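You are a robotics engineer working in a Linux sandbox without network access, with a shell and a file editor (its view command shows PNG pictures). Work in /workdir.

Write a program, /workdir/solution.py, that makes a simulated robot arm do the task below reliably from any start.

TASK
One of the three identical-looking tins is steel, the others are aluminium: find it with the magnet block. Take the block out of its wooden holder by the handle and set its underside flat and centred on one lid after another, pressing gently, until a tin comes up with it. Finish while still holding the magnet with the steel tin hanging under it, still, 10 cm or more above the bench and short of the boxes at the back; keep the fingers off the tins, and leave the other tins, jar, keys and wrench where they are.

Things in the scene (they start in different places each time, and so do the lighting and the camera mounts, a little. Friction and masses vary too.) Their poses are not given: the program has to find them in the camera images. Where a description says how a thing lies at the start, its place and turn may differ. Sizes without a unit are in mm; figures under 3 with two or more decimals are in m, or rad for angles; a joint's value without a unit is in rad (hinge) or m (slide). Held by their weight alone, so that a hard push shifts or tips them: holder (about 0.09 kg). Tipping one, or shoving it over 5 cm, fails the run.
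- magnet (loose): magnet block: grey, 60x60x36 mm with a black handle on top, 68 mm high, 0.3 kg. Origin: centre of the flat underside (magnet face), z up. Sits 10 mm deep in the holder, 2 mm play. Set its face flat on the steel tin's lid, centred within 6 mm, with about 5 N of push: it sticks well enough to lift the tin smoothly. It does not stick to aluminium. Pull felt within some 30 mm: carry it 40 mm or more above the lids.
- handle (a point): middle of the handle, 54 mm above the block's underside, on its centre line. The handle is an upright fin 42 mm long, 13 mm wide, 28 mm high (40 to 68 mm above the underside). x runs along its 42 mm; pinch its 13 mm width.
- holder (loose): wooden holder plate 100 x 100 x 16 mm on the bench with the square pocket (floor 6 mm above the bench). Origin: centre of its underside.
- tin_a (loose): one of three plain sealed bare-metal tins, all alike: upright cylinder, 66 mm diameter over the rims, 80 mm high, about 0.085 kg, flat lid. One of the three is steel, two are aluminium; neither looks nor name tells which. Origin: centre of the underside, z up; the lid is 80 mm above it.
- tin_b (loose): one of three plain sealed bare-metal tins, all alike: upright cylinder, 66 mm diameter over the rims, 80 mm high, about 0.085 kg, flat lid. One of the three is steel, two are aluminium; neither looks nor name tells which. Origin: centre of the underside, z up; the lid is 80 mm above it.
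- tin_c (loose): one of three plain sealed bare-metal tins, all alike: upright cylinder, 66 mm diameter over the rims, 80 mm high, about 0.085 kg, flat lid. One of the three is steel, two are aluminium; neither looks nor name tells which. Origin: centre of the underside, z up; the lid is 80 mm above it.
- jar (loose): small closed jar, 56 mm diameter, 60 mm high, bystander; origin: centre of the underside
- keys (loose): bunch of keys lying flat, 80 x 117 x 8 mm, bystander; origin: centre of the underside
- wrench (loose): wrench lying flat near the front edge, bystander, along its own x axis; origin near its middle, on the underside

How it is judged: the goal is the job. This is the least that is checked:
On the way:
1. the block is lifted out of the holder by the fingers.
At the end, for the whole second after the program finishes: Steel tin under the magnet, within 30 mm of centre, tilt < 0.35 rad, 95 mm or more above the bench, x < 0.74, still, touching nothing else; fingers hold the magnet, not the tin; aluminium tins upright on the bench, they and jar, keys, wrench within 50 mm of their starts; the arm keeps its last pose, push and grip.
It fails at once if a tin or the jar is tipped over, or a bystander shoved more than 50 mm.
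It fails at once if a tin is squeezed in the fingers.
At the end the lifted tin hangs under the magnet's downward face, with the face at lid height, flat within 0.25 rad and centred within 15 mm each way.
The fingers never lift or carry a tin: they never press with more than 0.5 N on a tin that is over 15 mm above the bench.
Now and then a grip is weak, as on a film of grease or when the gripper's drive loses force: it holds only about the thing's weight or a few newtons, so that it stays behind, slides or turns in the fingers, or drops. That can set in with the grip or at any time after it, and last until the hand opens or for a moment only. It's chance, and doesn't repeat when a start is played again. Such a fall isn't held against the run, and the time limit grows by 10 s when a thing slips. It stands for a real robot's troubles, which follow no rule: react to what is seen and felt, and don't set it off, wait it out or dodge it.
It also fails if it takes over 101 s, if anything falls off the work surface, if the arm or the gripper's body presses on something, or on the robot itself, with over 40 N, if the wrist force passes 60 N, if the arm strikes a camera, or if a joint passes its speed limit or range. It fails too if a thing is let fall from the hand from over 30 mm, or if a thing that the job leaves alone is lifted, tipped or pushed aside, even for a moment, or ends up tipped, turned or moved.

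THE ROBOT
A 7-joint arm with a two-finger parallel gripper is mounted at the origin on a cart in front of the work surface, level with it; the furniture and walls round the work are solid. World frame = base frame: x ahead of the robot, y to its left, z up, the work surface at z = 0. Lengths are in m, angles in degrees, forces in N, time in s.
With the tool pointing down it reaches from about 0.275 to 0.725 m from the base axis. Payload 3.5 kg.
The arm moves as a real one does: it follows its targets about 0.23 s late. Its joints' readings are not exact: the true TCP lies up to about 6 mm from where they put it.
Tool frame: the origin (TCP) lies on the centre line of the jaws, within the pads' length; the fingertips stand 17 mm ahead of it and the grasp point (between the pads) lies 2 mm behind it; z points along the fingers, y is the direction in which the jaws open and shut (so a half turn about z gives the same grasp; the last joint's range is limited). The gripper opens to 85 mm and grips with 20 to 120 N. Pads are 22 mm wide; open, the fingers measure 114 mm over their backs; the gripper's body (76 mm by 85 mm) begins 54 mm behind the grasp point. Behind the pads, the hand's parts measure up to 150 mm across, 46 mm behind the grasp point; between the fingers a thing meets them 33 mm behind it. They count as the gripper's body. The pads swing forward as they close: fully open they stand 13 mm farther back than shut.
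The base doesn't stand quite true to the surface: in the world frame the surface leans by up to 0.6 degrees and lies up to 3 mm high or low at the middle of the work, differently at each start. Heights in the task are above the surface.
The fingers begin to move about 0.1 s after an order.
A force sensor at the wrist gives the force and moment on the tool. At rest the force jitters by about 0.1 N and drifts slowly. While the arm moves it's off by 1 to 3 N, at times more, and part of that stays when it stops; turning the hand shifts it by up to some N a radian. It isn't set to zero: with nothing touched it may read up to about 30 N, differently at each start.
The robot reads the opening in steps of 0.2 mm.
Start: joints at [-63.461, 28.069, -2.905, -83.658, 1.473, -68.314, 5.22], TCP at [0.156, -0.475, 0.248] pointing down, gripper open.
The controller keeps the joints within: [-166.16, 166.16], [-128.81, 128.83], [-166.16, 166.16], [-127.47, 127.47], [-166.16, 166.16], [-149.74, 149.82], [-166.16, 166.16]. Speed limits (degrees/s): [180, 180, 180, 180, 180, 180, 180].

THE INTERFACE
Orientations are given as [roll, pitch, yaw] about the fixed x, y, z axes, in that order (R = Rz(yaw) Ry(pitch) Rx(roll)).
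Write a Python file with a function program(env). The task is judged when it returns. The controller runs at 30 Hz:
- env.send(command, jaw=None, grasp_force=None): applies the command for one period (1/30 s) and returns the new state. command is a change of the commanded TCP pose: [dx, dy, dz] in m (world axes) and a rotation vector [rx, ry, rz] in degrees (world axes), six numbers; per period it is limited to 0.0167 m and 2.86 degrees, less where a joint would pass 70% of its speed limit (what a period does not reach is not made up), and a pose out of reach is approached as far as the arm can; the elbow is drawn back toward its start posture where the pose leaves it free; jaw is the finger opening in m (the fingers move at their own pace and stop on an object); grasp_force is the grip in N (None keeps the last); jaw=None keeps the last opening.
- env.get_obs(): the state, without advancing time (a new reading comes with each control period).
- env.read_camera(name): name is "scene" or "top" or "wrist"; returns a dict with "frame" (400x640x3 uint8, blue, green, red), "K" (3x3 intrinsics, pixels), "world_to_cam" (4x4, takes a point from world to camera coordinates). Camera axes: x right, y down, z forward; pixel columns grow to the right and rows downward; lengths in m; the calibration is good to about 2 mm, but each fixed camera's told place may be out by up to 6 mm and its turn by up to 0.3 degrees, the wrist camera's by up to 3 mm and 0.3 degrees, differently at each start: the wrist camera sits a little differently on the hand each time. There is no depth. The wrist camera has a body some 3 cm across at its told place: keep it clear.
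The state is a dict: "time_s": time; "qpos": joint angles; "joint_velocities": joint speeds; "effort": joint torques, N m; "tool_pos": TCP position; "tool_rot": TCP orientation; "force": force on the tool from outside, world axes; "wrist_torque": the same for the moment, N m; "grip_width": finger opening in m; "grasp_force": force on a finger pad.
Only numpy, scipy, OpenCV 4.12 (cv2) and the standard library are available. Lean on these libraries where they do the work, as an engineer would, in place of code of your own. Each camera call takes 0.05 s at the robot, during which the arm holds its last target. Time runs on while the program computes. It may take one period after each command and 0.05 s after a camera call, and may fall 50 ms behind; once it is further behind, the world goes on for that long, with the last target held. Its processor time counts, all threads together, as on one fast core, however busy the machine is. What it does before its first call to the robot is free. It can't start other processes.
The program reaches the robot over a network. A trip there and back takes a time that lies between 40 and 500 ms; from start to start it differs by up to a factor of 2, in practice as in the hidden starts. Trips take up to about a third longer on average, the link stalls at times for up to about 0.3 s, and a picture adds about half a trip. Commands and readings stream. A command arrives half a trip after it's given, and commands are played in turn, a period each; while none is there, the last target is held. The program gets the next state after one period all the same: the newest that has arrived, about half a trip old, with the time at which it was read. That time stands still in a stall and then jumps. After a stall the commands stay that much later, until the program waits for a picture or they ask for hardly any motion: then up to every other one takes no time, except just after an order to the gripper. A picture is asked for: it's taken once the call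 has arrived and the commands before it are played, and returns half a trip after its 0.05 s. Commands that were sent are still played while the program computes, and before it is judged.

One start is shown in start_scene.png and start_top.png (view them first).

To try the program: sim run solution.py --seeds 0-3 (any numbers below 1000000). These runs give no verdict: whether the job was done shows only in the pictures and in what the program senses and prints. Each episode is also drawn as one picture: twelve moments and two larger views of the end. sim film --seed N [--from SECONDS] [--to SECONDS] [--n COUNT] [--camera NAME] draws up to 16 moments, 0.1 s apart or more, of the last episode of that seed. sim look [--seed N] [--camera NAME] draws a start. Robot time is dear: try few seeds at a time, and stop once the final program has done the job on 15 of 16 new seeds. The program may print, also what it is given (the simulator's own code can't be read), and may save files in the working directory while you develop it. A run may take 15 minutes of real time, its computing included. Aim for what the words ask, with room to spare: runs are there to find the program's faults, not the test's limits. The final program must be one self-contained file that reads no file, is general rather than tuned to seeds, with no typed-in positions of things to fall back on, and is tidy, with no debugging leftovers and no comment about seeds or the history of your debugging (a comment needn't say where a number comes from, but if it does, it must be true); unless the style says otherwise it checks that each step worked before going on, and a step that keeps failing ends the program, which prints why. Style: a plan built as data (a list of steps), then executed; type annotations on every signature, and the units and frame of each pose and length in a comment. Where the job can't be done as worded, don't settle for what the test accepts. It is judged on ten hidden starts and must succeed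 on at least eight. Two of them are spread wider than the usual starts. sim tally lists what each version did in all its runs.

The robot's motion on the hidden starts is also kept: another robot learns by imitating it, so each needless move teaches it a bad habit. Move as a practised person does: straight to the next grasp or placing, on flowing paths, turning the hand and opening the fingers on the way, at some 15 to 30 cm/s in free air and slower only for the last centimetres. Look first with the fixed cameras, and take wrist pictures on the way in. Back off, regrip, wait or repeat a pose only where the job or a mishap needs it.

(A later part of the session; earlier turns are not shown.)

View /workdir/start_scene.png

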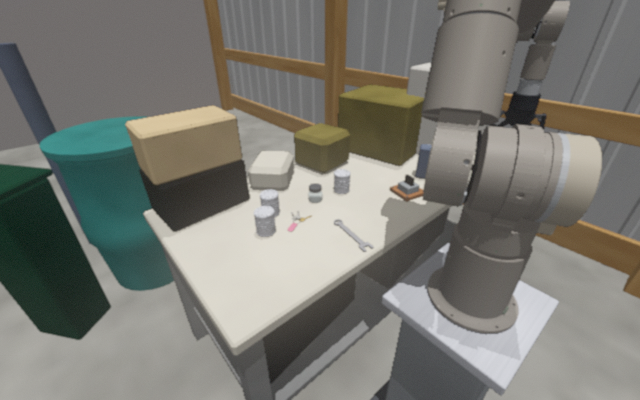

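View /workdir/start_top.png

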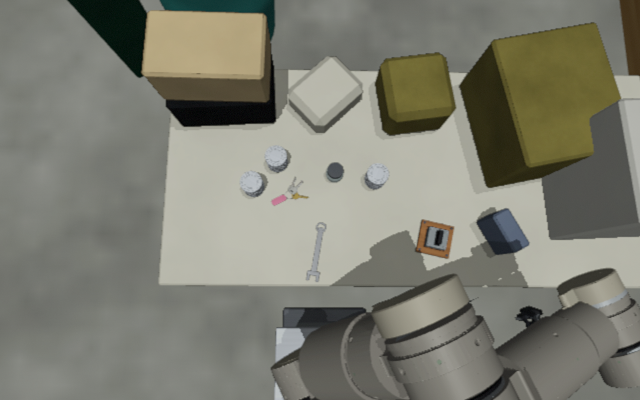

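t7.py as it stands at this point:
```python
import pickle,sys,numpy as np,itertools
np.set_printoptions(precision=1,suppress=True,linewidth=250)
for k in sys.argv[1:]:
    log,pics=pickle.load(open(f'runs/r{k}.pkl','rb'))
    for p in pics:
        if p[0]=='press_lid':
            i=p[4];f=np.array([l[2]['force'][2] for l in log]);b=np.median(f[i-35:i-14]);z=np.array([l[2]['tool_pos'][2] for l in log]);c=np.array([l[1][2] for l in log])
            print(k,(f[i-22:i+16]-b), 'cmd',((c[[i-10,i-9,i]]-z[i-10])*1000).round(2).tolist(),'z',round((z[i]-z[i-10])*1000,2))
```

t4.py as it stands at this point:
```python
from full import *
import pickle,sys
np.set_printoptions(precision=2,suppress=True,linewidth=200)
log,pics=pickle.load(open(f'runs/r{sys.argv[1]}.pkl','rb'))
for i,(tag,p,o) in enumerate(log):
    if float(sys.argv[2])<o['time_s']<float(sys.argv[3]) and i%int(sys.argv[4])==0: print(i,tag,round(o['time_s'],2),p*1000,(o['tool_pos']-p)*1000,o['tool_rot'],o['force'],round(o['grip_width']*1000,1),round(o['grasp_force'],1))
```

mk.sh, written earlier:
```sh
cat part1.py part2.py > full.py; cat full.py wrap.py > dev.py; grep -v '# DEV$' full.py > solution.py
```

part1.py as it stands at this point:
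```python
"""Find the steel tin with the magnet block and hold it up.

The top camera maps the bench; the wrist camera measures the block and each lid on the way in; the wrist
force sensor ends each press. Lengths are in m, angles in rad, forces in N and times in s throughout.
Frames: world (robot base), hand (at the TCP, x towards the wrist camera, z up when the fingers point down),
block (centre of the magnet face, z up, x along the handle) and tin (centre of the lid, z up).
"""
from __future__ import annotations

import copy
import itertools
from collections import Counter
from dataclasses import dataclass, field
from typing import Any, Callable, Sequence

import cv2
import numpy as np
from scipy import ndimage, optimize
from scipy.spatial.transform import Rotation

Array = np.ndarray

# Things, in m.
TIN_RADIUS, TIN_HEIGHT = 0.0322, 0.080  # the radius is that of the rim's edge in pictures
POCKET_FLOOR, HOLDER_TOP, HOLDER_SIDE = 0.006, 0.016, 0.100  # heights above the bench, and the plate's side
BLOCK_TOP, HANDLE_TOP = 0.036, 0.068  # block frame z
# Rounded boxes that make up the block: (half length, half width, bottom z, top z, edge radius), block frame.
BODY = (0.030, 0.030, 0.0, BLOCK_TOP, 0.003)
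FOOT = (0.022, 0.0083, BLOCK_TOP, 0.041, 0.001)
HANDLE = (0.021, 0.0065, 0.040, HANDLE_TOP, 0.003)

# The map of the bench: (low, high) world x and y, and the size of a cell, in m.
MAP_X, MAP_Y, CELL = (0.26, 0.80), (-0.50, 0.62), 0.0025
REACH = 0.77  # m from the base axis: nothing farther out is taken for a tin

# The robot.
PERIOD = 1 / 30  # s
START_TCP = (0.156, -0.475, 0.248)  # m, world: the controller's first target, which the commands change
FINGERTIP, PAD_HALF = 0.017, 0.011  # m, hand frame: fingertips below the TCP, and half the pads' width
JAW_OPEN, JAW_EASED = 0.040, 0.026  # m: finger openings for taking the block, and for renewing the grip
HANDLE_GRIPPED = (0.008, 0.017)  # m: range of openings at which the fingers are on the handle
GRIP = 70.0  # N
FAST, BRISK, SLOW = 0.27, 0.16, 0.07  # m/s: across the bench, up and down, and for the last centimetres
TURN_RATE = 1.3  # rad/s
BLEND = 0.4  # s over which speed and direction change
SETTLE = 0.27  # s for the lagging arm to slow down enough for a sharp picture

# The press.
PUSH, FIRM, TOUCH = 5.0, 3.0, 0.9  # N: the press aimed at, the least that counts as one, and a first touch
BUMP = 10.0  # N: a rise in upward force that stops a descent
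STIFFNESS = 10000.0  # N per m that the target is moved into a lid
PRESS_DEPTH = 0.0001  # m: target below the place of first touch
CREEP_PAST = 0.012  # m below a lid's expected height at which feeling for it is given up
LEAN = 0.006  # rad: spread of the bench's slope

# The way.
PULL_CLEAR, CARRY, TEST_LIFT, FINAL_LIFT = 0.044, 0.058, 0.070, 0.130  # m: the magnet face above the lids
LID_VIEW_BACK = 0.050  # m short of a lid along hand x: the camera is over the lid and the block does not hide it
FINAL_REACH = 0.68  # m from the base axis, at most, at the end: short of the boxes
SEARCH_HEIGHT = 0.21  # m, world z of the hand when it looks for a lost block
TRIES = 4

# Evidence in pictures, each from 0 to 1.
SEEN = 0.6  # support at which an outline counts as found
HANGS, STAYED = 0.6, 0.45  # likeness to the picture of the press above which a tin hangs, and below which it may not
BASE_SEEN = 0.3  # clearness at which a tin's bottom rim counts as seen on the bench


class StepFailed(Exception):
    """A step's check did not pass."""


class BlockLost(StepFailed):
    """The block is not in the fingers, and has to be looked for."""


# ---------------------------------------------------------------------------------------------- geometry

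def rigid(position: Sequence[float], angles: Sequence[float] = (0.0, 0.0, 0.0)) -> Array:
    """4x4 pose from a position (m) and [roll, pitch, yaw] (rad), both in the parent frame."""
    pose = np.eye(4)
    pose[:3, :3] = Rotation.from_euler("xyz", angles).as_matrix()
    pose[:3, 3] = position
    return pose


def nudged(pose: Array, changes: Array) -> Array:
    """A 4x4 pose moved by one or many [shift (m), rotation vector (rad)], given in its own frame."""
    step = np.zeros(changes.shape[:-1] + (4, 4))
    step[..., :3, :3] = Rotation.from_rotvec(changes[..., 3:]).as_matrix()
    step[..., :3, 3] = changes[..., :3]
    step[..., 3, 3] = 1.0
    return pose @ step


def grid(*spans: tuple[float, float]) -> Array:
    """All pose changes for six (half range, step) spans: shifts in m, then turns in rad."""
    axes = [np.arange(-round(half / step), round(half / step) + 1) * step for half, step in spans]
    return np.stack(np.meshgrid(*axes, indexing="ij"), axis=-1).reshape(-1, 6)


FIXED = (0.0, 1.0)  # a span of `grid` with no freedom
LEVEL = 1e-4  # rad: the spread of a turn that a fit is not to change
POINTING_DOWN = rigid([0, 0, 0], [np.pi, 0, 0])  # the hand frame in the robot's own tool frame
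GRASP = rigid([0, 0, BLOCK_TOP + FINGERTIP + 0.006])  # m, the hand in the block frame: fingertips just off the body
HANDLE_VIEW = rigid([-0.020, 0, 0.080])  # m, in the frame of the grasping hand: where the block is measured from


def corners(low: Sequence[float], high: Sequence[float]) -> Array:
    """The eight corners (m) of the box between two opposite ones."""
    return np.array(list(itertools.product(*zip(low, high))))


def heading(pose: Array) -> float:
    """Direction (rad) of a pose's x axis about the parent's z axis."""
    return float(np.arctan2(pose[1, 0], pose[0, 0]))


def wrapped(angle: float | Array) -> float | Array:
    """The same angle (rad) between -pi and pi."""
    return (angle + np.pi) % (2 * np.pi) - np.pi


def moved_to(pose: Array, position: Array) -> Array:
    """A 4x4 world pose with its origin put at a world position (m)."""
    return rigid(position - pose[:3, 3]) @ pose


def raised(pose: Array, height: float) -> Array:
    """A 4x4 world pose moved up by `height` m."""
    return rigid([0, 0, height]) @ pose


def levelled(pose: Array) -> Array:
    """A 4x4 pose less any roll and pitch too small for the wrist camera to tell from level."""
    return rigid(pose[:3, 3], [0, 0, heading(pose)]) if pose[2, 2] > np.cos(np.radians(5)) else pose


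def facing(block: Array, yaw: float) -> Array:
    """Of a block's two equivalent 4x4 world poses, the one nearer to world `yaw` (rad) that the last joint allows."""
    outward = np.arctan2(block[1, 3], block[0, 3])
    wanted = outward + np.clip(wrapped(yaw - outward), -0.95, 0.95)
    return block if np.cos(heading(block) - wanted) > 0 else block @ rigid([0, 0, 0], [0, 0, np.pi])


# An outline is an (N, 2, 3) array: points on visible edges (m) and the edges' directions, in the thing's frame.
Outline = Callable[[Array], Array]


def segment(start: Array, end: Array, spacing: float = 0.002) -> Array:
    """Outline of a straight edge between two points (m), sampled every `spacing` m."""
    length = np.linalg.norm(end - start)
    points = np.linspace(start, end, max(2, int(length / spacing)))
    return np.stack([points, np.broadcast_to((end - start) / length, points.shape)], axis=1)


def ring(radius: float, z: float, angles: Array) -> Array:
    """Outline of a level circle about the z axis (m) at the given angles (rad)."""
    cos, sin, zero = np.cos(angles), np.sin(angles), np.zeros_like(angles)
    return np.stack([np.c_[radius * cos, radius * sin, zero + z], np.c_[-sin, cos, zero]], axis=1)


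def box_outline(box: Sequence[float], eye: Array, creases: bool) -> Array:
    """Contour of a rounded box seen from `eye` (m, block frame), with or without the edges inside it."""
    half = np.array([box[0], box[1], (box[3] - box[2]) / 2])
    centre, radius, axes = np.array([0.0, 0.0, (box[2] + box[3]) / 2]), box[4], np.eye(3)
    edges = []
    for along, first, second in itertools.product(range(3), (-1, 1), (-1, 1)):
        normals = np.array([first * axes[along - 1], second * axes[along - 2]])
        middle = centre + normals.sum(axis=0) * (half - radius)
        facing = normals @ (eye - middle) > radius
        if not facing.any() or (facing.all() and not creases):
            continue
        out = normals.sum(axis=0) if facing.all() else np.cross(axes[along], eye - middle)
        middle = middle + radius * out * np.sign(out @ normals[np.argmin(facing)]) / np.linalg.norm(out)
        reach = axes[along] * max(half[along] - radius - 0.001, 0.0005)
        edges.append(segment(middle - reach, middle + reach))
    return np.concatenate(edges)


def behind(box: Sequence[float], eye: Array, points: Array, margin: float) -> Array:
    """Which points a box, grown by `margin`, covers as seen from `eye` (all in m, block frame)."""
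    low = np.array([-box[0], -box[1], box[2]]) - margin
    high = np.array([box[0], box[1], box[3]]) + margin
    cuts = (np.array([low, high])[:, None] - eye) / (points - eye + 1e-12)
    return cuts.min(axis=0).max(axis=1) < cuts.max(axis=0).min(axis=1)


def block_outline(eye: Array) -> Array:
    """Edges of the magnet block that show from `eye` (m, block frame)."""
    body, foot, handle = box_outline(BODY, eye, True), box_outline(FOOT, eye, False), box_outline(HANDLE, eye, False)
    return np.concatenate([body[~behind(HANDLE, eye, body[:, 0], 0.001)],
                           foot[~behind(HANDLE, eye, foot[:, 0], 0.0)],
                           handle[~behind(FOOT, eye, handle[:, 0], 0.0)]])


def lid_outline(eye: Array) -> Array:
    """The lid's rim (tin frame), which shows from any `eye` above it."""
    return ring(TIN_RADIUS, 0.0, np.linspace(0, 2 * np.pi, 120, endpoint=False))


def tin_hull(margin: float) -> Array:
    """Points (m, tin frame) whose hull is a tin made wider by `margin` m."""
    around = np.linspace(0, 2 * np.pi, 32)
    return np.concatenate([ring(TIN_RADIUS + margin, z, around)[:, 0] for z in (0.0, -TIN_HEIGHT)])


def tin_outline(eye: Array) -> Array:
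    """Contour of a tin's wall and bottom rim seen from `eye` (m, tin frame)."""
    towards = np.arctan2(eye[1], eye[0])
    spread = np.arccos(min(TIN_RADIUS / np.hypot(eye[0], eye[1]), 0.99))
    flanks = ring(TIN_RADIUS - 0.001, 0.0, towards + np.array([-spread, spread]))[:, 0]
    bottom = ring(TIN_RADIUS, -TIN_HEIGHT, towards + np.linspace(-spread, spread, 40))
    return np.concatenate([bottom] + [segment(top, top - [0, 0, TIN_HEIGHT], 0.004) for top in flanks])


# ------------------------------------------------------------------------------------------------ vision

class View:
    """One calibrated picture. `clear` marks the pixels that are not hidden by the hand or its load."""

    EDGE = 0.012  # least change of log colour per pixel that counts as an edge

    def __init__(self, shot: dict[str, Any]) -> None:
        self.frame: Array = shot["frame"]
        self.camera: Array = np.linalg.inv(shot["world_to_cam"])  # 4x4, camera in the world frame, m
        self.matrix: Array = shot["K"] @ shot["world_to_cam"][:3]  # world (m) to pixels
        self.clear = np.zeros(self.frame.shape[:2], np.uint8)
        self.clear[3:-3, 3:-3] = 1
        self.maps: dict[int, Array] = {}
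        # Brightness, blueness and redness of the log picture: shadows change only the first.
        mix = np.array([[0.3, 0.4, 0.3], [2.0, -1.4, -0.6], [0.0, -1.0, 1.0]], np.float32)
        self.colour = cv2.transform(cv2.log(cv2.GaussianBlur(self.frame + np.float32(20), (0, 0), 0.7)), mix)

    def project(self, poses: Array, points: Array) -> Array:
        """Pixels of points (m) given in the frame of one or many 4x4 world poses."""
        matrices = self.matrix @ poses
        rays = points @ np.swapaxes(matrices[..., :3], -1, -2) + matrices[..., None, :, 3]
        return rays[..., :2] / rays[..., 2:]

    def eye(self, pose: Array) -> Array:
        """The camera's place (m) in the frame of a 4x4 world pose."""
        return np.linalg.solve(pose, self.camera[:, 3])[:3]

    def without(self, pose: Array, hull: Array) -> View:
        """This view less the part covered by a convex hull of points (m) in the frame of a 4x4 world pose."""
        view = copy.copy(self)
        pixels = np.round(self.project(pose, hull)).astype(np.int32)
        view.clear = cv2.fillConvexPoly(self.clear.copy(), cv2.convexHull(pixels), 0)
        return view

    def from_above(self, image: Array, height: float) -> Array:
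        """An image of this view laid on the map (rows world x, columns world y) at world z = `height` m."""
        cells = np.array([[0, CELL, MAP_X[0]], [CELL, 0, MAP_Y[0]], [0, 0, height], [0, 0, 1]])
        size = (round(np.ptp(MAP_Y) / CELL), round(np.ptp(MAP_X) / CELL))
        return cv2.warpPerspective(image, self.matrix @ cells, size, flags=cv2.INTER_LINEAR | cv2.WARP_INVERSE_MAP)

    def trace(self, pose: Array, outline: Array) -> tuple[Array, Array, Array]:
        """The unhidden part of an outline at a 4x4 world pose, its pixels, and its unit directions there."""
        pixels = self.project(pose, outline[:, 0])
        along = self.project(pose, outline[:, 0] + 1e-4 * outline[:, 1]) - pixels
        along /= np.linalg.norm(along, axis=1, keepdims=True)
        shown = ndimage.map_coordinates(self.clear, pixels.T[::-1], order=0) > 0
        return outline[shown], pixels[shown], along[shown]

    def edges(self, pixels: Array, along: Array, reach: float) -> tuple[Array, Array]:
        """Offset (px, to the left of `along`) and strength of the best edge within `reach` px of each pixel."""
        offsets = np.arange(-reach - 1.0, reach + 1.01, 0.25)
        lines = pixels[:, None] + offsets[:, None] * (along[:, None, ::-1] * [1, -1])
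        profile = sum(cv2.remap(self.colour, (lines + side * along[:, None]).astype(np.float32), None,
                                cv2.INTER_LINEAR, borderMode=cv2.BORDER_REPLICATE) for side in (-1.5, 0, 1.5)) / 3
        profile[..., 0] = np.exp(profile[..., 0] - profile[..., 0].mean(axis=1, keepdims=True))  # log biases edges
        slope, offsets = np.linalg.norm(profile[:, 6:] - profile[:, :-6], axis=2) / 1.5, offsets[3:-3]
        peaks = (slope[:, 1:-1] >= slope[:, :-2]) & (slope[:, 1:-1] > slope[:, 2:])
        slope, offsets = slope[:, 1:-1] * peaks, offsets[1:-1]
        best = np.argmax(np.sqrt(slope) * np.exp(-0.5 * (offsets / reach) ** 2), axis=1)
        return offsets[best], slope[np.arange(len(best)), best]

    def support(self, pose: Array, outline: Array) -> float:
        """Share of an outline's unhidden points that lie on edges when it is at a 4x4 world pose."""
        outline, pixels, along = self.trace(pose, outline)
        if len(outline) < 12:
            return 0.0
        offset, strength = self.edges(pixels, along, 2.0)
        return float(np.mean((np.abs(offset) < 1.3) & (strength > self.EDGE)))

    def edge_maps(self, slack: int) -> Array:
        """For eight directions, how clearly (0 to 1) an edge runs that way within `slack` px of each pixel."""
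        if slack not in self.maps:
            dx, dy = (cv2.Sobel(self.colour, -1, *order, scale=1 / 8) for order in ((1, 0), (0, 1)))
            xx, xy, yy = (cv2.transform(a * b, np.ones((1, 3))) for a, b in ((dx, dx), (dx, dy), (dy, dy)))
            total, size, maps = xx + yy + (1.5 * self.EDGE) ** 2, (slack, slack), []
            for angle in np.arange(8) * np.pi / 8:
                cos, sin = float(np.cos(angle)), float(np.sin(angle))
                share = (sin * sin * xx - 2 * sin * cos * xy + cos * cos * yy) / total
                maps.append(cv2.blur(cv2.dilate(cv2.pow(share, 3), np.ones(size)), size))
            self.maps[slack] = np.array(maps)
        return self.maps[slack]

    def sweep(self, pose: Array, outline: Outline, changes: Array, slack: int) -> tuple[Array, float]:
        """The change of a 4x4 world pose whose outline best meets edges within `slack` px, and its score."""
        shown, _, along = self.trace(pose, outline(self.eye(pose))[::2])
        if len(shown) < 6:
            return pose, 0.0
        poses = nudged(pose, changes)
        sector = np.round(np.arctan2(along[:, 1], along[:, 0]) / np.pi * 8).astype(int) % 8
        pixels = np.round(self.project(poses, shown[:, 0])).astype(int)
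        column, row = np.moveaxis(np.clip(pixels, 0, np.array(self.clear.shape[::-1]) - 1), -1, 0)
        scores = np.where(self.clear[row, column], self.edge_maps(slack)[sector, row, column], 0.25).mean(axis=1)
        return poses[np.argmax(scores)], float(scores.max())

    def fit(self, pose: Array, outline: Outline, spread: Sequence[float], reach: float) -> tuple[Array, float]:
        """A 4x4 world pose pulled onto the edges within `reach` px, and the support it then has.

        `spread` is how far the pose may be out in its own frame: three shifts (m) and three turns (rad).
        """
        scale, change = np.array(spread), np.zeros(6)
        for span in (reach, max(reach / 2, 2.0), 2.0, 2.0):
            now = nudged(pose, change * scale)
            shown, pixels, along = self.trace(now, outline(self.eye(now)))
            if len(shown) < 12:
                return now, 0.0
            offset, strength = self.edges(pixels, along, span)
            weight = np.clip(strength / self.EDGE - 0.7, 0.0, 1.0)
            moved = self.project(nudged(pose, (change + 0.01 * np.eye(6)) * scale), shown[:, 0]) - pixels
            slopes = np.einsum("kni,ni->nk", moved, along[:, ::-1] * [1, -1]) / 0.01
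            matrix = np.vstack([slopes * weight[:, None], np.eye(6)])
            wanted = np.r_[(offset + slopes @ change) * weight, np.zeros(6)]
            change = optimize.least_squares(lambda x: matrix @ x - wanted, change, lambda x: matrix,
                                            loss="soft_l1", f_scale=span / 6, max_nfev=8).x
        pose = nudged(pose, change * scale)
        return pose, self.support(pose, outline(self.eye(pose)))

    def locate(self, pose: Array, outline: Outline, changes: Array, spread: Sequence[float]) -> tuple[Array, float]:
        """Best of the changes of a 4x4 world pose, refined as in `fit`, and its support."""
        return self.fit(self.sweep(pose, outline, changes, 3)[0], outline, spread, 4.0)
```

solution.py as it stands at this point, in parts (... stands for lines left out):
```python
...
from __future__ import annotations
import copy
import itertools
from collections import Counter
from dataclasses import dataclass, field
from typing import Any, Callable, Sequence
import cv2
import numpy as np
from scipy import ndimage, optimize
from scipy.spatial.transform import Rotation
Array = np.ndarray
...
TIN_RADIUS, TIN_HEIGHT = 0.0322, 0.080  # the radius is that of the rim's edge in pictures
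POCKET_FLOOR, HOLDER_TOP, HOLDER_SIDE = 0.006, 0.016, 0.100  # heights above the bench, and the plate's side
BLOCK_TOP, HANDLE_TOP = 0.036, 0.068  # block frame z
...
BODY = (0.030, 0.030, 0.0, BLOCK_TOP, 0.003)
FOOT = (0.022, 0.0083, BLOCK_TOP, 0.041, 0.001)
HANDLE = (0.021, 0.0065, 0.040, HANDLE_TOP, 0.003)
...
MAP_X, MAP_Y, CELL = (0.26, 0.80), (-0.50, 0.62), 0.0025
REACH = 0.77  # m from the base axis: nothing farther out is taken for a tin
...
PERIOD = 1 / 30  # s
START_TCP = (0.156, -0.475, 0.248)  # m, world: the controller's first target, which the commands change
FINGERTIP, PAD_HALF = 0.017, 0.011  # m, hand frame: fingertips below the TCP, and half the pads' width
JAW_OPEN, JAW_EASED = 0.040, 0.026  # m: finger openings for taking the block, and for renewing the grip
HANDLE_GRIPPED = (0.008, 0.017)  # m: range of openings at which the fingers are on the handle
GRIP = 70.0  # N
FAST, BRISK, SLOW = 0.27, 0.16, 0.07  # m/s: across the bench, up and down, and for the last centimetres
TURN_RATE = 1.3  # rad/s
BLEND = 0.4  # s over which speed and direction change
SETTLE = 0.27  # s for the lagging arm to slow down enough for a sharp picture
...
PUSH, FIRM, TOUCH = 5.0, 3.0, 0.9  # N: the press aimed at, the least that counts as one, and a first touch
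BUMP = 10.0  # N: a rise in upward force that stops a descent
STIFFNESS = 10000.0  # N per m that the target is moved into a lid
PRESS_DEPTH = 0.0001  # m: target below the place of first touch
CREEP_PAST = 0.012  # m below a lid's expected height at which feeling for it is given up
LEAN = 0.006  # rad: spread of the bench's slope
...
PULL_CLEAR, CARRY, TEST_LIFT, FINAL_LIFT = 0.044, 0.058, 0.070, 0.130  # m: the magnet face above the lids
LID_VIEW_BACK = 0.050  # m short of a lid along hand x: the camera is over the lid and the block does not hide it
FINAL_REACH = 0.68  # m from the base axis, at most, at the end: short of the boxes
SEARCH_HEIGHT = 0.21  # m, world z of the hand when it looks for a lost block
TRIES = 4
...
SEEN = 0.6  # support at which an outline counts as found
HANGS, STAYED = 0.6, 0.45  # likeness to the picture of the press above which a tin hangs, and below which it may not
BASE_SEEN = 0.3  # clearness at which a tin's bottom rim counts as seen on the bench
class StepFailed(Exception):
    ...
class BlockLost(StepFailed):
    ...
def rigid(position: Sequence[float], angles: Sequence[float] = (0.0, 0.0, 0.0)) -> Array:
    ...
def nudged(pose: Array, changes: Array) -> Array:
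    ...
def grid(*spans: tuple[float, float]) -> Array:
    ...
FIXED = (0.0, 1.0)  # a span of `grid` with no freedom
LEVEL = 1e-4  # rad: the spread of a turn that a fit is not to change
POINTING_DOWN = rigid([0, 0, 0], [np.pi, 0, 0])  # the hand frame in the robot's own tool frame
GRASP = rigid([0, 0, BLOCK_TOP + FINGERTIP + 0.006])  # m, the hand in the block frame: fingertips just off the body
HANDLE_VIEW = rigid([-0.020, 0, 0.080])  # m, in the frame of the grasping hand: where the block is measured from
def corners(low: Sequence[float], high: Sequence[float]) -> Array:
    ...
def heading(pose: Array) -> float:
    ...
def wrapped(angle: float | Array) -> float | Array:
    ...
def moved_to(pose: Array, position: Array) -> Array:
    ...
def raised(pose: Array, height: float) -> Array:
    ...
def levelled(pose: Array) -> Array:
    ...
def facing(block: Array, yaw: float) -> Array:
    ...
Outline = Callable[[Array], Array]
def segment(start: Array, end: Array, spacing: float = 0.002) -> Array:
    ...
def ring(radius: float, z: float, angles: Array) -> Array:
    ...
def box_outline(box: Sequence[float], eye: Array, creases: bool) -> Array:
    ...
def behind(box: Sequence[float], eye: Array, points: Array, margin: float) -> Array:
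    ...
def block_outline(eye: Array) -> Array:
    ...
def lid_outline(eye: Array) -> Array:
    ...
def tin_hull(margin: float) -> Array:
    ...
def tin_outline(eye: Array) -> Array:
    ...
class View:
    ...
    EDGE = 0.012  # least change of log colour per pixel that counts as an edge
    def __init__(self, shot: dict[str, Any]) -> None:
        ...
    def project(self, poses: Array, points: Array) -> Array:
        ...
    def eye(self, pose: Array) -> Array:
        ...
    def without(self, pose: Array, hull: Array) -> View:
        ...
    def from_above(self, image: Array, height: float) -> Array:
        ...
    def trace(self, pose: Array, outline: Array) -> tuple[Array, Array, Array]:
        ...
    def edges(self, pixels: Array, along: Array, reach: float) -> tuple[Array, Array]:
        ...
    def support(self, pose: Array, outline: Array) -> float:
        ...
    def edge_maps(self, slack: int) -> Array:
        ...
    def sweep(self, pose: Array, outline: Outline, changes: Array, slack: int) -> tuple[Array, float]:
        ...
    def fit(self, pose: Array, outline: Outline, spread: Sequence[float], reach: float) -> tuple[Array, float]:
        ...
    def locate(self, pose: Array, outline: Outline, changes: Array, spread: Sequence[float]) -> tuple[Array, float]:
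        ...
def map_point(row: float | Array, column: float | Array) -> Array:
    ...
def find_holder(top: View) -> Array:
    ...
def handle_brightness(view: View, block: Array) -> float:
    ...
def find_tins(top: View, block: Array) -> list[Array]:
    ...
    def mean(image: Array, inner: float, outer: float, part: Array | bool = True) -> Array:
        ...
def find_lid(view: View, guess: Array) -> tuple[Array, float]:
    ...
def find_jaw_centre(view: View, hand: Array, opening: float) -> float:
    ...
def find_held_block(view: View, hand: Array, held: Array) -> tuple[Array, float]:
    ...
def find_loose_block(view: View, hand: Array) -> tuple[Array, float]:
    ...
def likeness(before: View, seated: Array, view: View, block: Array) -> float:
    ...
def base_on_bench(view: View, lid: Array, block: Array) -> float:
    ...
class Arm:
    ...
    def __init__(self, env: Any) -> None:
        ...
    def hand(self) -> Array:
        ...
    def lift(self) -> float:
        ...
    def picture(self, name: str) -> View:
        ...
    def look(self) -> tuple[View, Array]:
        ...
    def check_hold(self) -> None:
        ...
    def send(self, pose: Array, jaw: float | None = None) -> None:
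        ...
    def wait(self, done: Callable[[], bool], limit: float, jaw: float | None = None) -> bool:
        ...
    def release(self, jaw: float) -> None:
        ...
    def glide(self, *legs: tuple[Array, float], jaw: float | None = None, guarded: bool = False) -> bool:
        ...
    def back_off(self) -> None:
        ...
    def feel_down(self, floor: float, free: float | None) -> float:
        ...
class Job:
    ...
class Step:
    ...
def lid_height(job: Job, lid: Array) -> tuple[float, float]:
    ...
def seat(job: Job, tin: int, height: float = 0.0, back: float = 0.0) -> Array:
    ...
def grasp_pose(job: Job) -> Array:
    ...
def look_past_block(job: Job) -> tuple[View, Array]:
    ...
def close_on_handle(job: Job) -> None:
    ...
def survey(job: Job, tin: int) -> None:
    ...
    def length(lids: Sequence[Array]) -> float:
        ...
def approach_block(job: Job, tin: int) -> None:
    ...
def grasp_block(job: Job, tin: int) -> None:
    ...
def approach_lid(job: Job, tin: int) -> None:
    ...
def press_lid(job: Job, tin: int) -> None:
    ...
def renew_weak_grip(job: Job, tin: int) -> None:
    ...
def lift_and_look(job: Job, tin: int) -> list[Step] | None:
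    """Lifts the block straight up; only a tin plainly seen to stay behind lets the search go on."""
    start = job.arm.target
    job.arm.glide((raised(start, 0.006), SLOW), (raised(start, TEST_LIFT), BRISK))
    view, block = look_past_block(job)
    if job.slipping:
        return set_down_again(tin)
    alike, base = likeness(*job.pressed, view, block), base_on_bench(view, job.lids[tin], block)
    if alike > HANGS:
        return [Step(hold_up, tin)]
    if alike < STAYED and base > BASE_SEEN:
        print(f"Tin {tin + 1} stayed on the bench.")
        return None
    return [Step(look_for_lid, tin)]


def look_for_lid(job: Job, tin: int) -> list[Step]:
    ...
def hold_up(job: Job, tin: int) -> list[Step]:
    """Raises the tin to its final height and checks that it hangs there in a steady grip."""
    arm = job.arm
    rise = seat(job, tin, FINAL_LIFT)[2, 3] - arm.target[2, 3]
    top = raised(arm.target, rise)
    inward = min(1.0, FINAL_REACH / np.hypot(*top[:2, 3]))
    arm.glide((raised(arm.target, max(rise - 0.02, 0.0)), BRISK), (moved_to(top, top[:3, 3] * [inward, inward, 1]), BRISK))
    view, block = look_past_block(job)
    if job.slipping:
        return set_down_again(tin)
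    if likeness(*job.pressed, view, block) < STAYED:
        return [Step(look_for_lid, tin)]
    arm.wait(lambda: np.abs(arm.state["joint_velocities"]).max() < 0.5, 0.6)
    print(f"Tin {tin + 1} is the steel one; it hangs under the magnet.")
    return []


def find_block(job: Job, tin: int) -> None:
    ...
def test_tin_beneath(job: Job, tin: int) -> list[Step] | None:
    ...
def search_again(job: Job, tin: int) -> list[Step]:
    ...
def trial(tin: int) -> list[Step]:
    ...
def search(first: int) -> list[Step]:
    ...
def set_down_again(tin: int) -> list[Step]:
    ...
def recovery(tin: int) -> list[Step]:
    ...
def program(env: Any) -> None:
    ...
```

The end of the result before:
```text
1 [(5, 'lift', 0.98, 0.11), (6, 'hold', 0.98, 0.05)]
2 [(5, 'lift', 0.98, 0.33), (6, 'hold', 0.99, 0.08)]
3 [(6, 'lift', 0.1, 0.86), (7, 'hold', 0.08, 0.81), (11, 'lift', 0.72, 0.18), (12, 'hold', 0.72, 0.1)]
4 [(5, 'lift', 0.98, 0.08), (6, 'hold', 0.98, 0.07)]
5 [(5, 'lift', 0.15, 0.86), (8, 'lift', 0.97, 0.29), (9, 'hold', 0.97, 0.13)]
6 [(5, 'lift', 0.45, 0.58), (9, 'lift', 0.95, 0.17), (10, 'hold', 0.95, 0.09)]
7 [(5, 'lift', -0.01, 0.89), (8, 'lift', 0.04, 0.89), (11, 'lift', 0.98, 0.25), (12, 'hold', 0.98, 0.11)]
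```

```bash
cd /workdir; python3 - <<'E'
s=open('part2.py').read()
def rep(a,b):
    global s
    assert a in s,a
    s=s.replace(a,b)
rep("if alike > HANGS:","if alike > ALIKE and alike > base + 0.35:")
rep("if alike < STAYED and base > BASE_SEEN:","if base > BASE_SEEN and base > alike:")
rep("block) < STAYED","block) < ALIKE")
open('part2.py','w').write(s)
s=open('part1.py').read()
rep("HANGS, STAYED = 0.6, 0.45  # likeness to the picture of the press above which a tin hangs, and below which it may not\nBASE_SEEN = 0.3","ALIKE = 0.5  # least likeness to the picture of the press for a hanging tin\nBASE_SEEN = 0.45")
open('part1.py','w').write(s)
E
sh mk.sh; cat > fault.sh <<'E'
# fault.sh name tag start length width
cat dev.py - > f_$1.py <<X
def FAULT(s,jaw):
    if not hasattr(s,'k') and s.tag=='$2' and s.n==$3: s.k=0; print('FAULT')
    if hasattr(s,'k'):
        s.k+=1
        if s.k<=$4: return $5
        if s.k==$4+1: return 0.0
    return jaw
X
E
sh fault.sh a approach_lid 1 16 0.02; sh fault.sh b approach_lid 42 8 0.02; sh fault.sh c lift_and_look 1 18 0.02; sh fault.sh d hold_up 5 2 0.0135
(sim run f_a.py --seeds 3; sim run f_b.py --seeds 5; sim run f_c.py --seeds 7; sim run f_d.py --seeds 44) 2>&1
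```

```text
seed 3: ran (25.73 s, 0.98 s of it while the program computed)
  peaks (forces smoothed over 0.04 s; joint_speed as a share of its limit): {'wrist_N': 10.27, 'joint_speed': 0.34}
  printed:
    block [ 0.509 -0.267  0.006] lids [0.478 0.022] [0.462 0.213] [0.458 0.342] trip 0.18
    block [ 511.7 -267.4    7.1] [-0.   0.2  5.2] 0.98
    FAULT
    approach_lid: the block left the fingers; looking for the block.
    found [ 513.6 -267.2    9.2] [-0.3 -0.1  5.3] 0.99
    block [ 512.9 -267.4    7.1] [-0.1  1.1  5.2] 0.97
    lid [483.4  25.2  82.8] 0.99
    contact 1.19 doubt 4.4 push 1.6 19.8
    contact 0.93 doubt 4.4 push 12.1 21.2
    alike 0.95 base 0.15
    final alike 0.95 support 0.93 off [ 2.4 -1. ] at [0.483 0.025 0.211]
    Tin 1 is the steel one; it hangs under the magnet.
    saved 8
seed 3 drawn, picture: /workdir/pics/film_13_3.png
1 run
seed 5: ran (38.47 s, 1.23 s of it while the program computed)
  peaks (forces smoothed over 0.04 s; joint_speed as a share of its limit): {'wrist_N': 9.37, 'joint_speed': 0.38}
  printed:
    block [ 0.639 -0.287  0.006] lids [ 0.612 -0.068] [0.45  0.042] [0.538 0.325] trip 0.29
    block [ 647.5 -296.6    4.4] [  0.3   0.8 -15.4] 0.98
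    FAULT
    approach_lid: the block left the fingers; looking for the block.
    found [ 634.9 -170.     2.3] [ 0.1 -1.1 48.6] 0.91
    block [ 6.355e+02 -1.728e+02 -3.000e-01] [-0.1  1.4 47.9] 0.99
    lid [623.2 -71.4  81.2] 0.96
    contact 2.24 doubt 3.8 push 2.0 21.1
    contact 2.13 doubt 3.8 push 9.8 23.0
    alike 0.04 base 0.9
    Tin 1 stayed on the bench.
    lid [459.5  40.4  78. ] 0.93
    contact 0.37 doubt 3.0 push 0.2 32.0
    contact 0.37 doubt 3.0 push 12.5 33.7
    alike 0.99 base 0.3
    final alike 0.99 support 0.9 off [0.9 2.4] at [0.459 0.041 0.21 ]
    Tin 2 is the steel one; it hangs under the magnet.
    saved 9
seed 5 drawn, picture: /workdir/pics/film_14_5.png
1 run
seed 7: ran (27.42 s, 0.82 s of it while the program computed)
  peaks (forces smoothed over 0.04 s; joint_speed as a share of its limit): {'wrist_N': 11.14, 'joint_speed': 0.34}
  printed:
    block [ 0.552 -0.13   0.006] lids [0.558 0.09 ] [0.435 0.098] [0.588 0.322] trip 0.29
    block [ 552.4 -133.7   10.1] [  0.5   0.9 -19.2] 1.0
    lid [563.7  87.4  86.7] 0.99
    contact 2.38 doubt 3.7 push 2.4 13.8
    contact 2.34 doubt 3.7 push 11.2 15.7
    FAULT
    lift_and_look: the block left the fingers; looking for the block.
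    found [564.1  87.5  87.3] [-0.8  2.6 94.6] 0.97
    block [564.3  87.5  85.9] [-0.8  1.3 94.5] 0.99
    alike 0.87 base 0.38
    final alike 0.84 support 0.88 off [1.5 0.3] at [0.564 0.088 0.215]
    Tin 1 is the steel one; it hangs under the magnet.
    saved 10
seed 7 drawn, picture: /workdir/pics/film_15_7.png
1 run
seed 44: ran (30.11 s, 0.24 s of it while the program computed)
  peaks (forces smoothed over 0.04 s; joint_speed as a share of its limit): {'wrist_N': 8.77, 'joint_speed': 0.33}
  printed:
    block [ 0.581 -0.342  0.006] lids [0.658 0.   ] [0.643 0.23 ] [0.53  0.208] trip 0.16
    block [ 575.5 -348.5   13.5] [-0.9  1.7 31.8] 1.0
    lid [660.   -4.6  85.9] 0.94
    contact -1.8 doubt 5.0 push 1.5 15.7
    contact -1.87 doubt 5.0 push 10.6 17.0
    alike 0.98 base 0.07
    FAULT
    held [ -0.4   1.3 -76.4] [-0.5  2.2  0. ] 1.0 True 68.50187301635742
    held [ -0.4   1.4 -76.4] [-0.4  2.2  0. ] 1.0 True 69.06886696815491
    contact 0.07 doubt 1.5 push 4.7 23.6
    The grip is weak: renewing it while the lid bears the block.
    alike 0.97 base 0.1
    final alike 0.98 support 0.92 off [-0.4  1.4] at [ 0.66  -0.003  0.215]
    Tin 1 is the steel one; it hangs under the magnet.
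    saved 11
seed 44 drawn, picture: /workdir/pics/film_16_44.png
1 run
```

```bash
cd /workdir; python3 t7.py 8 9 10 11; python3 t4.py 9 28 34 3 | cut -c1-150
```

```text
8 [-0.1 -0.   0.1  0.1  0.1 -0.  -0.  -0.  -0.1  0.   0.7  0.9  1.5  1.9  2.3  2.7  3.3  3.9  5.   5.9  6.8  7.5  1.4  1.3  1.1  1.1  1.1  0.9  0.8  0.7  0.6  0.5  0.3 -0.   0.   0.1  0.   1. ] cmd [-1.17, -0.1, -0.14] z -0.04
8 [-0.4 -0.6 -0.9 -0.9 -0.8 -0.9  0.1 -0.2  0.3  1.   1.   1.7  2.   2.1  2.8  3.3  4.7  5.4  6.2  6.9  7.   7.9 11.4 11.1 11.3 11.3 11.3 11.3 11.4 11.5 11.4 11.3 11.3 11.2 11.2 10.4  9.4  6.6] cmd [-0.99, -1.04, -1.04] z -0.12
9 [ 0.   0.  -0.   0.  -0.2  0.   0.   0.2  0.4  0.5  0.8  0.9  1.1  1.5  1.7  1.9  2.   2.1  2.5  2.7  3.4  3.6  2.   1.8  1.6  1.4  1.2  1.1  1.   0.8  0.7  0.6  0.7  0.6  0.6  0.3  0.1  0.1] cmd [-0.92, -0.1, -0.13] z -0.04
9 [-0.5  0.9 -0.1  0.2  0.8  0.5  0.8  1.1  1.3  1.4  1.7  1.8  2.1  2.5  2.7  3.1  3.4  3.7  4.   4.4  4.9  5.7  9.3  9.1  9.1  9.1  9.2  9.1  9.3  9.2  9.2  9.2  9.1  9.1  9.2  9.1  9.1  9.2] cmd [-1.02, -1.05, -1.05] z -0.12
9 [ 0.   0.1  0.  -0.  -0.1 -0.1 -0.2 -0.3 -0.2  0.  -0.2 -0.1  1.   0.9  1.9  2.5  3.8  4.4  5.1  6.   6.9  7.9  0.  -0.1 -0.1 -0.1 -0.1 -0.1 -0.  -0.  -0.1 -0.1 -0.  -0.  -0.  -0.1 -0.1 -0. ] cmd [-0.91, -0.1, -0.13] z 0.0
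9 [-0.  -0.   0.  -0.   0.1  0.1  0.  -0.2  1.8  0.8  2.1  2.2  2.5  3.1  3.1  3.4  4.2  5.2  5.8  6.3  6.3  6.8 12.6 12.6 12.6 12.6 12.5 12.4 12.7 12.7 12.7 12.7 12.6 12.7 12.5 12.5 12.6 12.5] cmd [-0.88, -0.91, -0.91] z -0.09
10 [-0.   0.1  0.  -0.   0.   0.1 -0.1 -0.1 -0.   0.2  0.6  0.7  1.   1.1  1.2  1.6  2.   2.3  2.7  3.2  3.8  4.3  2.2  2.   1.8  1.6  1.6  1.4  1.4  1.2  1.2  1.2  1.1  1.1  1.   0.9  0.7  0.3] cmd [-1.01, -0.1, -0.13] z -0.06
10 [-1.1 -0.6 -0.2 -0.7  0.1  0.   0.3  0.8  0.6  0.9  1.2  1.4  1.8  2.3  2.8  3.   3.6  3.9  4.7  5.1  5.7  6.6  9.9  9.8  9.8  9.8  9.9  9.8  9.9  9.9  9.9  9.8  9.9  9.8  3.1  2.2  2.6  2.6] cmd [-0.96, -0.99, -0.99] z -0.1
11 [ 0.1  0.   0.  -0.   0.2 -0.1  0.   0.1  0.1 -0.1  0.6  0.7  1.5  2.1  2.   3.3  3.2  4.5  4.8  5.9  6.5  6.8  1.9  2.3  2.   2.   1.7  1.5  1.7  1.6  1.6  1.5  1.5  1.5  1.4  1.4  1.4  1.3] cmd [-1.14, -0.1, -0.14] z -0.02
11 [-0.  -0.2 -0.1 -0.1 -0.3 -0.3 -0.3 -0.3 -0.3 -0.5 -0.6 -0.2  0.8  1.4  2.1  2.5  2.5  2.7  3.4  3.8  4.6  5.1  8.8  9.1  8.9  9.1  8.9  9.   9.1  9.1  9.   9.   9.   8.8  8.   6.9  5.3  1.6] cmd [-1.0, -1.04, -1.04] z -0.09
11 [ 0.  -0.  -0.2  0.   0.1  0.1  0.1  0.1  0.1 -0.  -0.2 -0.   1.2  1.1  1.9  2.4  2.2  3.3  3.6  4.2  4.8  4.8  4.7  4.5  4.4  4.1  4.2  4.   4.1  3.9  1.1  3.6  3.6  3.7  4.1  4.1  4.1  4.1] cmd [-0.96, -0.1, -0.1] z -0.05
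648 press_lid 28.08 [458.06  40.98 143.96] [ 0.51 -0.08  4.26] [179.98  -0.    99.98] [  5.27 -26.09  -6.16] 11.6 70.5
651 press_lid 28.15 [458.06  40.98 143.87] [ 0.23 -0.07  2.72] [-179.98   -0.     99.99] [  5.44 -26.25  -6.43] 11.6 70.5
654 press_lid 28.28 [458.06  40.98 143.77] [0.19 0.04 1.41] [-179.98   -0.    100.01] [  5.59 -26.07  -8.19] 11.6 70.3
657 press_lid 28.4 [458.06  40.98 143.68] [0.04 0.02 1.06] [-179.98    0.    100.02] [  5.71 -26.18  -7.54] 11.6 70.3
660 press_lid 28.48 [458.06  40.98 143.59] [-0.18 -0.03  0.89] [-179.96    0.    100.03] [  5.49 -26.17  -7.79] 11.6 70.2
663 press_lid 28.57 [458.06  40.98 143.5 ] [-0.44 -0.08  0.72] [-179.93    0.    100.03] [  5.54 -25.98  -7.68] 11.6 70.2
666 press_lid 28.7 [458.06  40.98 143.4 ] [-0.88 -0.17  0.43] [-179.88    0.    100.03] [  5.2  -26.08  -7.66] 11.6 70.2
669 press_lid 28.79 [458.06  40.98 143.31] [-0.52 -0.1   0.58] [-179.92    0.    100.03] [  5.37 -26.21  -7.72] 11.6 70.2
672 press_lid 28.88 [458.06  40.98 143.22] [-0.14 -0.01  0.77] [-179.96    0.    100.04] [  5.66 -26.27  -7.87] 11.6 70.2
675 press_lid 28.97 [458.06  40.98 143.13] [0.01 0.02 0.82] [-179.97    0.    100.04] [  5.45 -26.21  -7.78] 11.6 70.2
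678 press_lid 29.07 [458.06  40.98 143.03] [0.13 0.04 0.85] [-179.99    0.    100.04] [  5.49 -26.25  -7.71] 11.6 70.2
681 press_lid 29.2 [458.06  40.98 142.94] [0.17 0.05 0.86] [-179.99    0.    100.04] [  5.55 -26.35  -7.79] 11.6 70.2
684 press_lid 29.3 [458.06  40.98 142.85] [0.18 0.05 0.87] [-179.99    0.    100.04] [  5.43 -26.26  -7.77] 11.6 70.2
687 press_lid 29.39 [458.06  40.98 142.76] [0.16 0.05 0.89] [-179.98    0.    100.04] [  5.31 -26.17  -7.88] 11.6 70.2
690 press_lid 29.49 [458.06  40.98 142.67] [0.3  0.07 0.89] [179.99   0.   100.04] [  5.46 -26.21  -7.72] 11.6 70.2
693 press_lid 29.59 [458.06  40.98 142.57] [0.27 0.07 0.9 ] [180.     0.   100.04] [  5.46 -26.27  -7.68] 11.6 70.2
696 press_lid 29.69 [458.06  40.98 142.48] [0.24 0.06 0.9 ] [-180.      0.    100.04] [  5.26 -26.24  -7.87] 11.6 70.2
699 press_lid 29.78 [458.06  40.98 142.39] [0.21 0.06 0.91] [-179.99    0.    100.04] [  5.37 -26.24  -7.69] 11.6 70.2
702 press_lid 29.9 [458.06  40.98 142.3 ] [0.3  0.07 0.89] [179.99   0.   100.04] [  5.46 -26.31  -7.66] 11.6 70.2
705 press_lid 30.0 [458.06  40.98 142.2 ] [0.29 0.07 0.9 ] [180.     0.   100.04] [  5.47 -26.25  -7.63] 11.6 70.2
708 press_lid 30.09 [458.06  40.98 142.11] [0.24 0.06 0.9 ] [-180.      0.    100.04] [  5.4  -26.09  -7.65] 11.6 70.2
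711 press_lid 30.18 [458.06  40.98 142.02] [0.21 0.06 0.92] [-179.99    0.    100.04] [  5.56 -26.3   -7.73] 11.6 70.2
714 press_lid 30.27 [458.06  40.98 141.93] [0.29 0.07 0.91] [180.     0.   100.04] [  5.53 -26.18  -7.56] 11.6 70.2
717 press_lid 30.38 [458.06  40.98 141.84] [0.28 0.07 0.91] [180.     0.   100.04] [  5.44 -26.03  -7.82] 11.6 70.2
720 press_lid 30.5 [458.06  40.98 141.74] [0.22 0.06 0.89] [-179.99    0.    100.04] [  5.55 -26.22  -7.69] 11.6 70.2
723 press_lid 30.59 [458.06  40.98 141.65] [0.22 0.06 0.9 ] [-179.99    0.    100.04] [  5.48 -26.03  -7.61] 11.6 70.2
726 press_lid 30.67 [458.06  40.98 141.56] [0.32 0.07 0.93] [179.99   0.   100.04] [  5.68 -26.07  -7.57] 11.6 70.2
729 press_lid 30.77 [458.06  40.98 141.47] [0.26 0.06 0.93] [-180.      0.    100.04] [  5.62 -26.05  -7.61] 11.6 70.2
732 press_lid 30.87 [458.06  40.98 141.37] [0.21 0.06 0.93] [-179.99    0.    100.04] [  5.52 -25.94  -7.58] 11.6 70.2
735 press_lid 30.96 [458.06  40.98 141.28] [0.29 0.06 0.93] [180.     0.   100.04] [  5.63 -26.11  -7.81] 11.6 70.2
738 press_lid 31.08 [458.06  40.98 141.19] [0.27 0.06 0.91] [180.     0.   100.04] [  5.64 -26.05  -7.98] 11.6 70.2
741 press_lid 31.18 [458.06  40.98 141.1 ] [0.22 0.05 0.92] [-179.99    0.    100.04] [  5.64 -26.06  -7.83] 11.6 70.2
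744 press_lid 31.27 [458.06  40.98 141.85] [0.31 0.05 0.1 ] [179.99   0.   100.04] [  5.34 -26.23  -6.77] 11.6 70.3
747 press_lid 31.4 [458.06  40.98 141.85] [0.34 0.01 0.06] [179.99   0.01 100.04] [  4.71 -25.93  -3.82] 11.6 70.6
750 press_lid 31.5 [458.06  40.98 141.85] [ 0.35 -0.    0.04] [179.99   0.01 100.04] [  4.07 -25.96  -1.64] 11.6 70.9
753 press_lid 32.09 [458.06  40.98 141.82] [0.55 0.23 0.13] [179.95  -0.   100.04] [  5.45 -26.31  -7.63] 11.6 70.3
756 press_lid 32.16 [458.06  40.98 141.73] [0.4  0.2  0.24] [179.98  -0.   100.04] [  5.6  -26.24  -7.78] 11.6 70.3
759 press_lid 32.25 [458.06  40.98 141.63] [0.33 0.14 0.36] [179.99  -0.   100.04] [  5.69 -26.19  -7.7 ] 11.6 70.3
762 press_lid 32.38 [458.06  40.98 141.54] [0.29 0.1  0.49] [180.     0.   100.04] [  5.63 -26.34  -7.81] 11.6 70.3
765 press_lid 32.49 [458.06  40.98 141.45] [0.28 0.07 0.6 ] [180.     0.   100.04] [  5.49 -26.3   -7.68] 11.6 70.3
768 press_lid 32.59 [458.06  40.98 141.36] [0.3  0.02 0.74] [179.99   0.01 100.04] [  5.52 -26.24  -7.7 ] 11.6 70.3
771 press_lid 32.67 [458.06  40.98 141.26] [0.3  0.04 0.86] [179.99   0.   100.04] [  5.56 -26.19  -7.67] 11.6 70.3
774 press_lid 32.77 [458.06  40.98 141.17] [0.2  0.08 0.76] [-179.99   -0.    100.04] [  5.16 -26.12  -5.93] 11.6 70.6
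777 press_lid 32.88 [458.06  40.98 141.08] [0.24 0.05 0.85] [-179.99    0.    100.04] [  5.19 -26.08  -5.57] 11.6 70.6
780 press_lid 32.96 [458.06  40.98 141.02] [0.23 0.04 0.9 ] [-179.99    0.    100.04] [  5.06 -26.01  -4.61] 11.6 70.7
783 press_lid 33.09 [458.06  40.98 141.02] [0.2  0.02 0.88] [-179.99    0.01  100.04] [  4.76 -25.94  -2.49] 11.6 71.0
786 press_lid 33.15 [458.06  40.98 141.02] [0.19 0.01 0.86] [-179.98    0.01  100.04] [  4.67 -25.82  -1.47] 11.6 71.2
789 lift_and_look 33.75 [458.06  40.98 141.04] [ 0.18 -0.05  0.79] [-179.98    0.01  100.04] [  3.23 -25.43   4.84] 11.6 71.9
792 lift_and_look 33.82 [458.06  40.98 142.2 ] [ 0.19 -0.04 -0.36] [-179.99    0.01  100.04] [  3.28 -25.43   4.79] 11.6 71.9
795 lift_and_look 33.94 [458.06  40.98 148.07] [ 0.18 -0.05 -6.24] [-179.99    0.01  100.04] [  3.3  -25.43   4.95] 11.6 71.9
```

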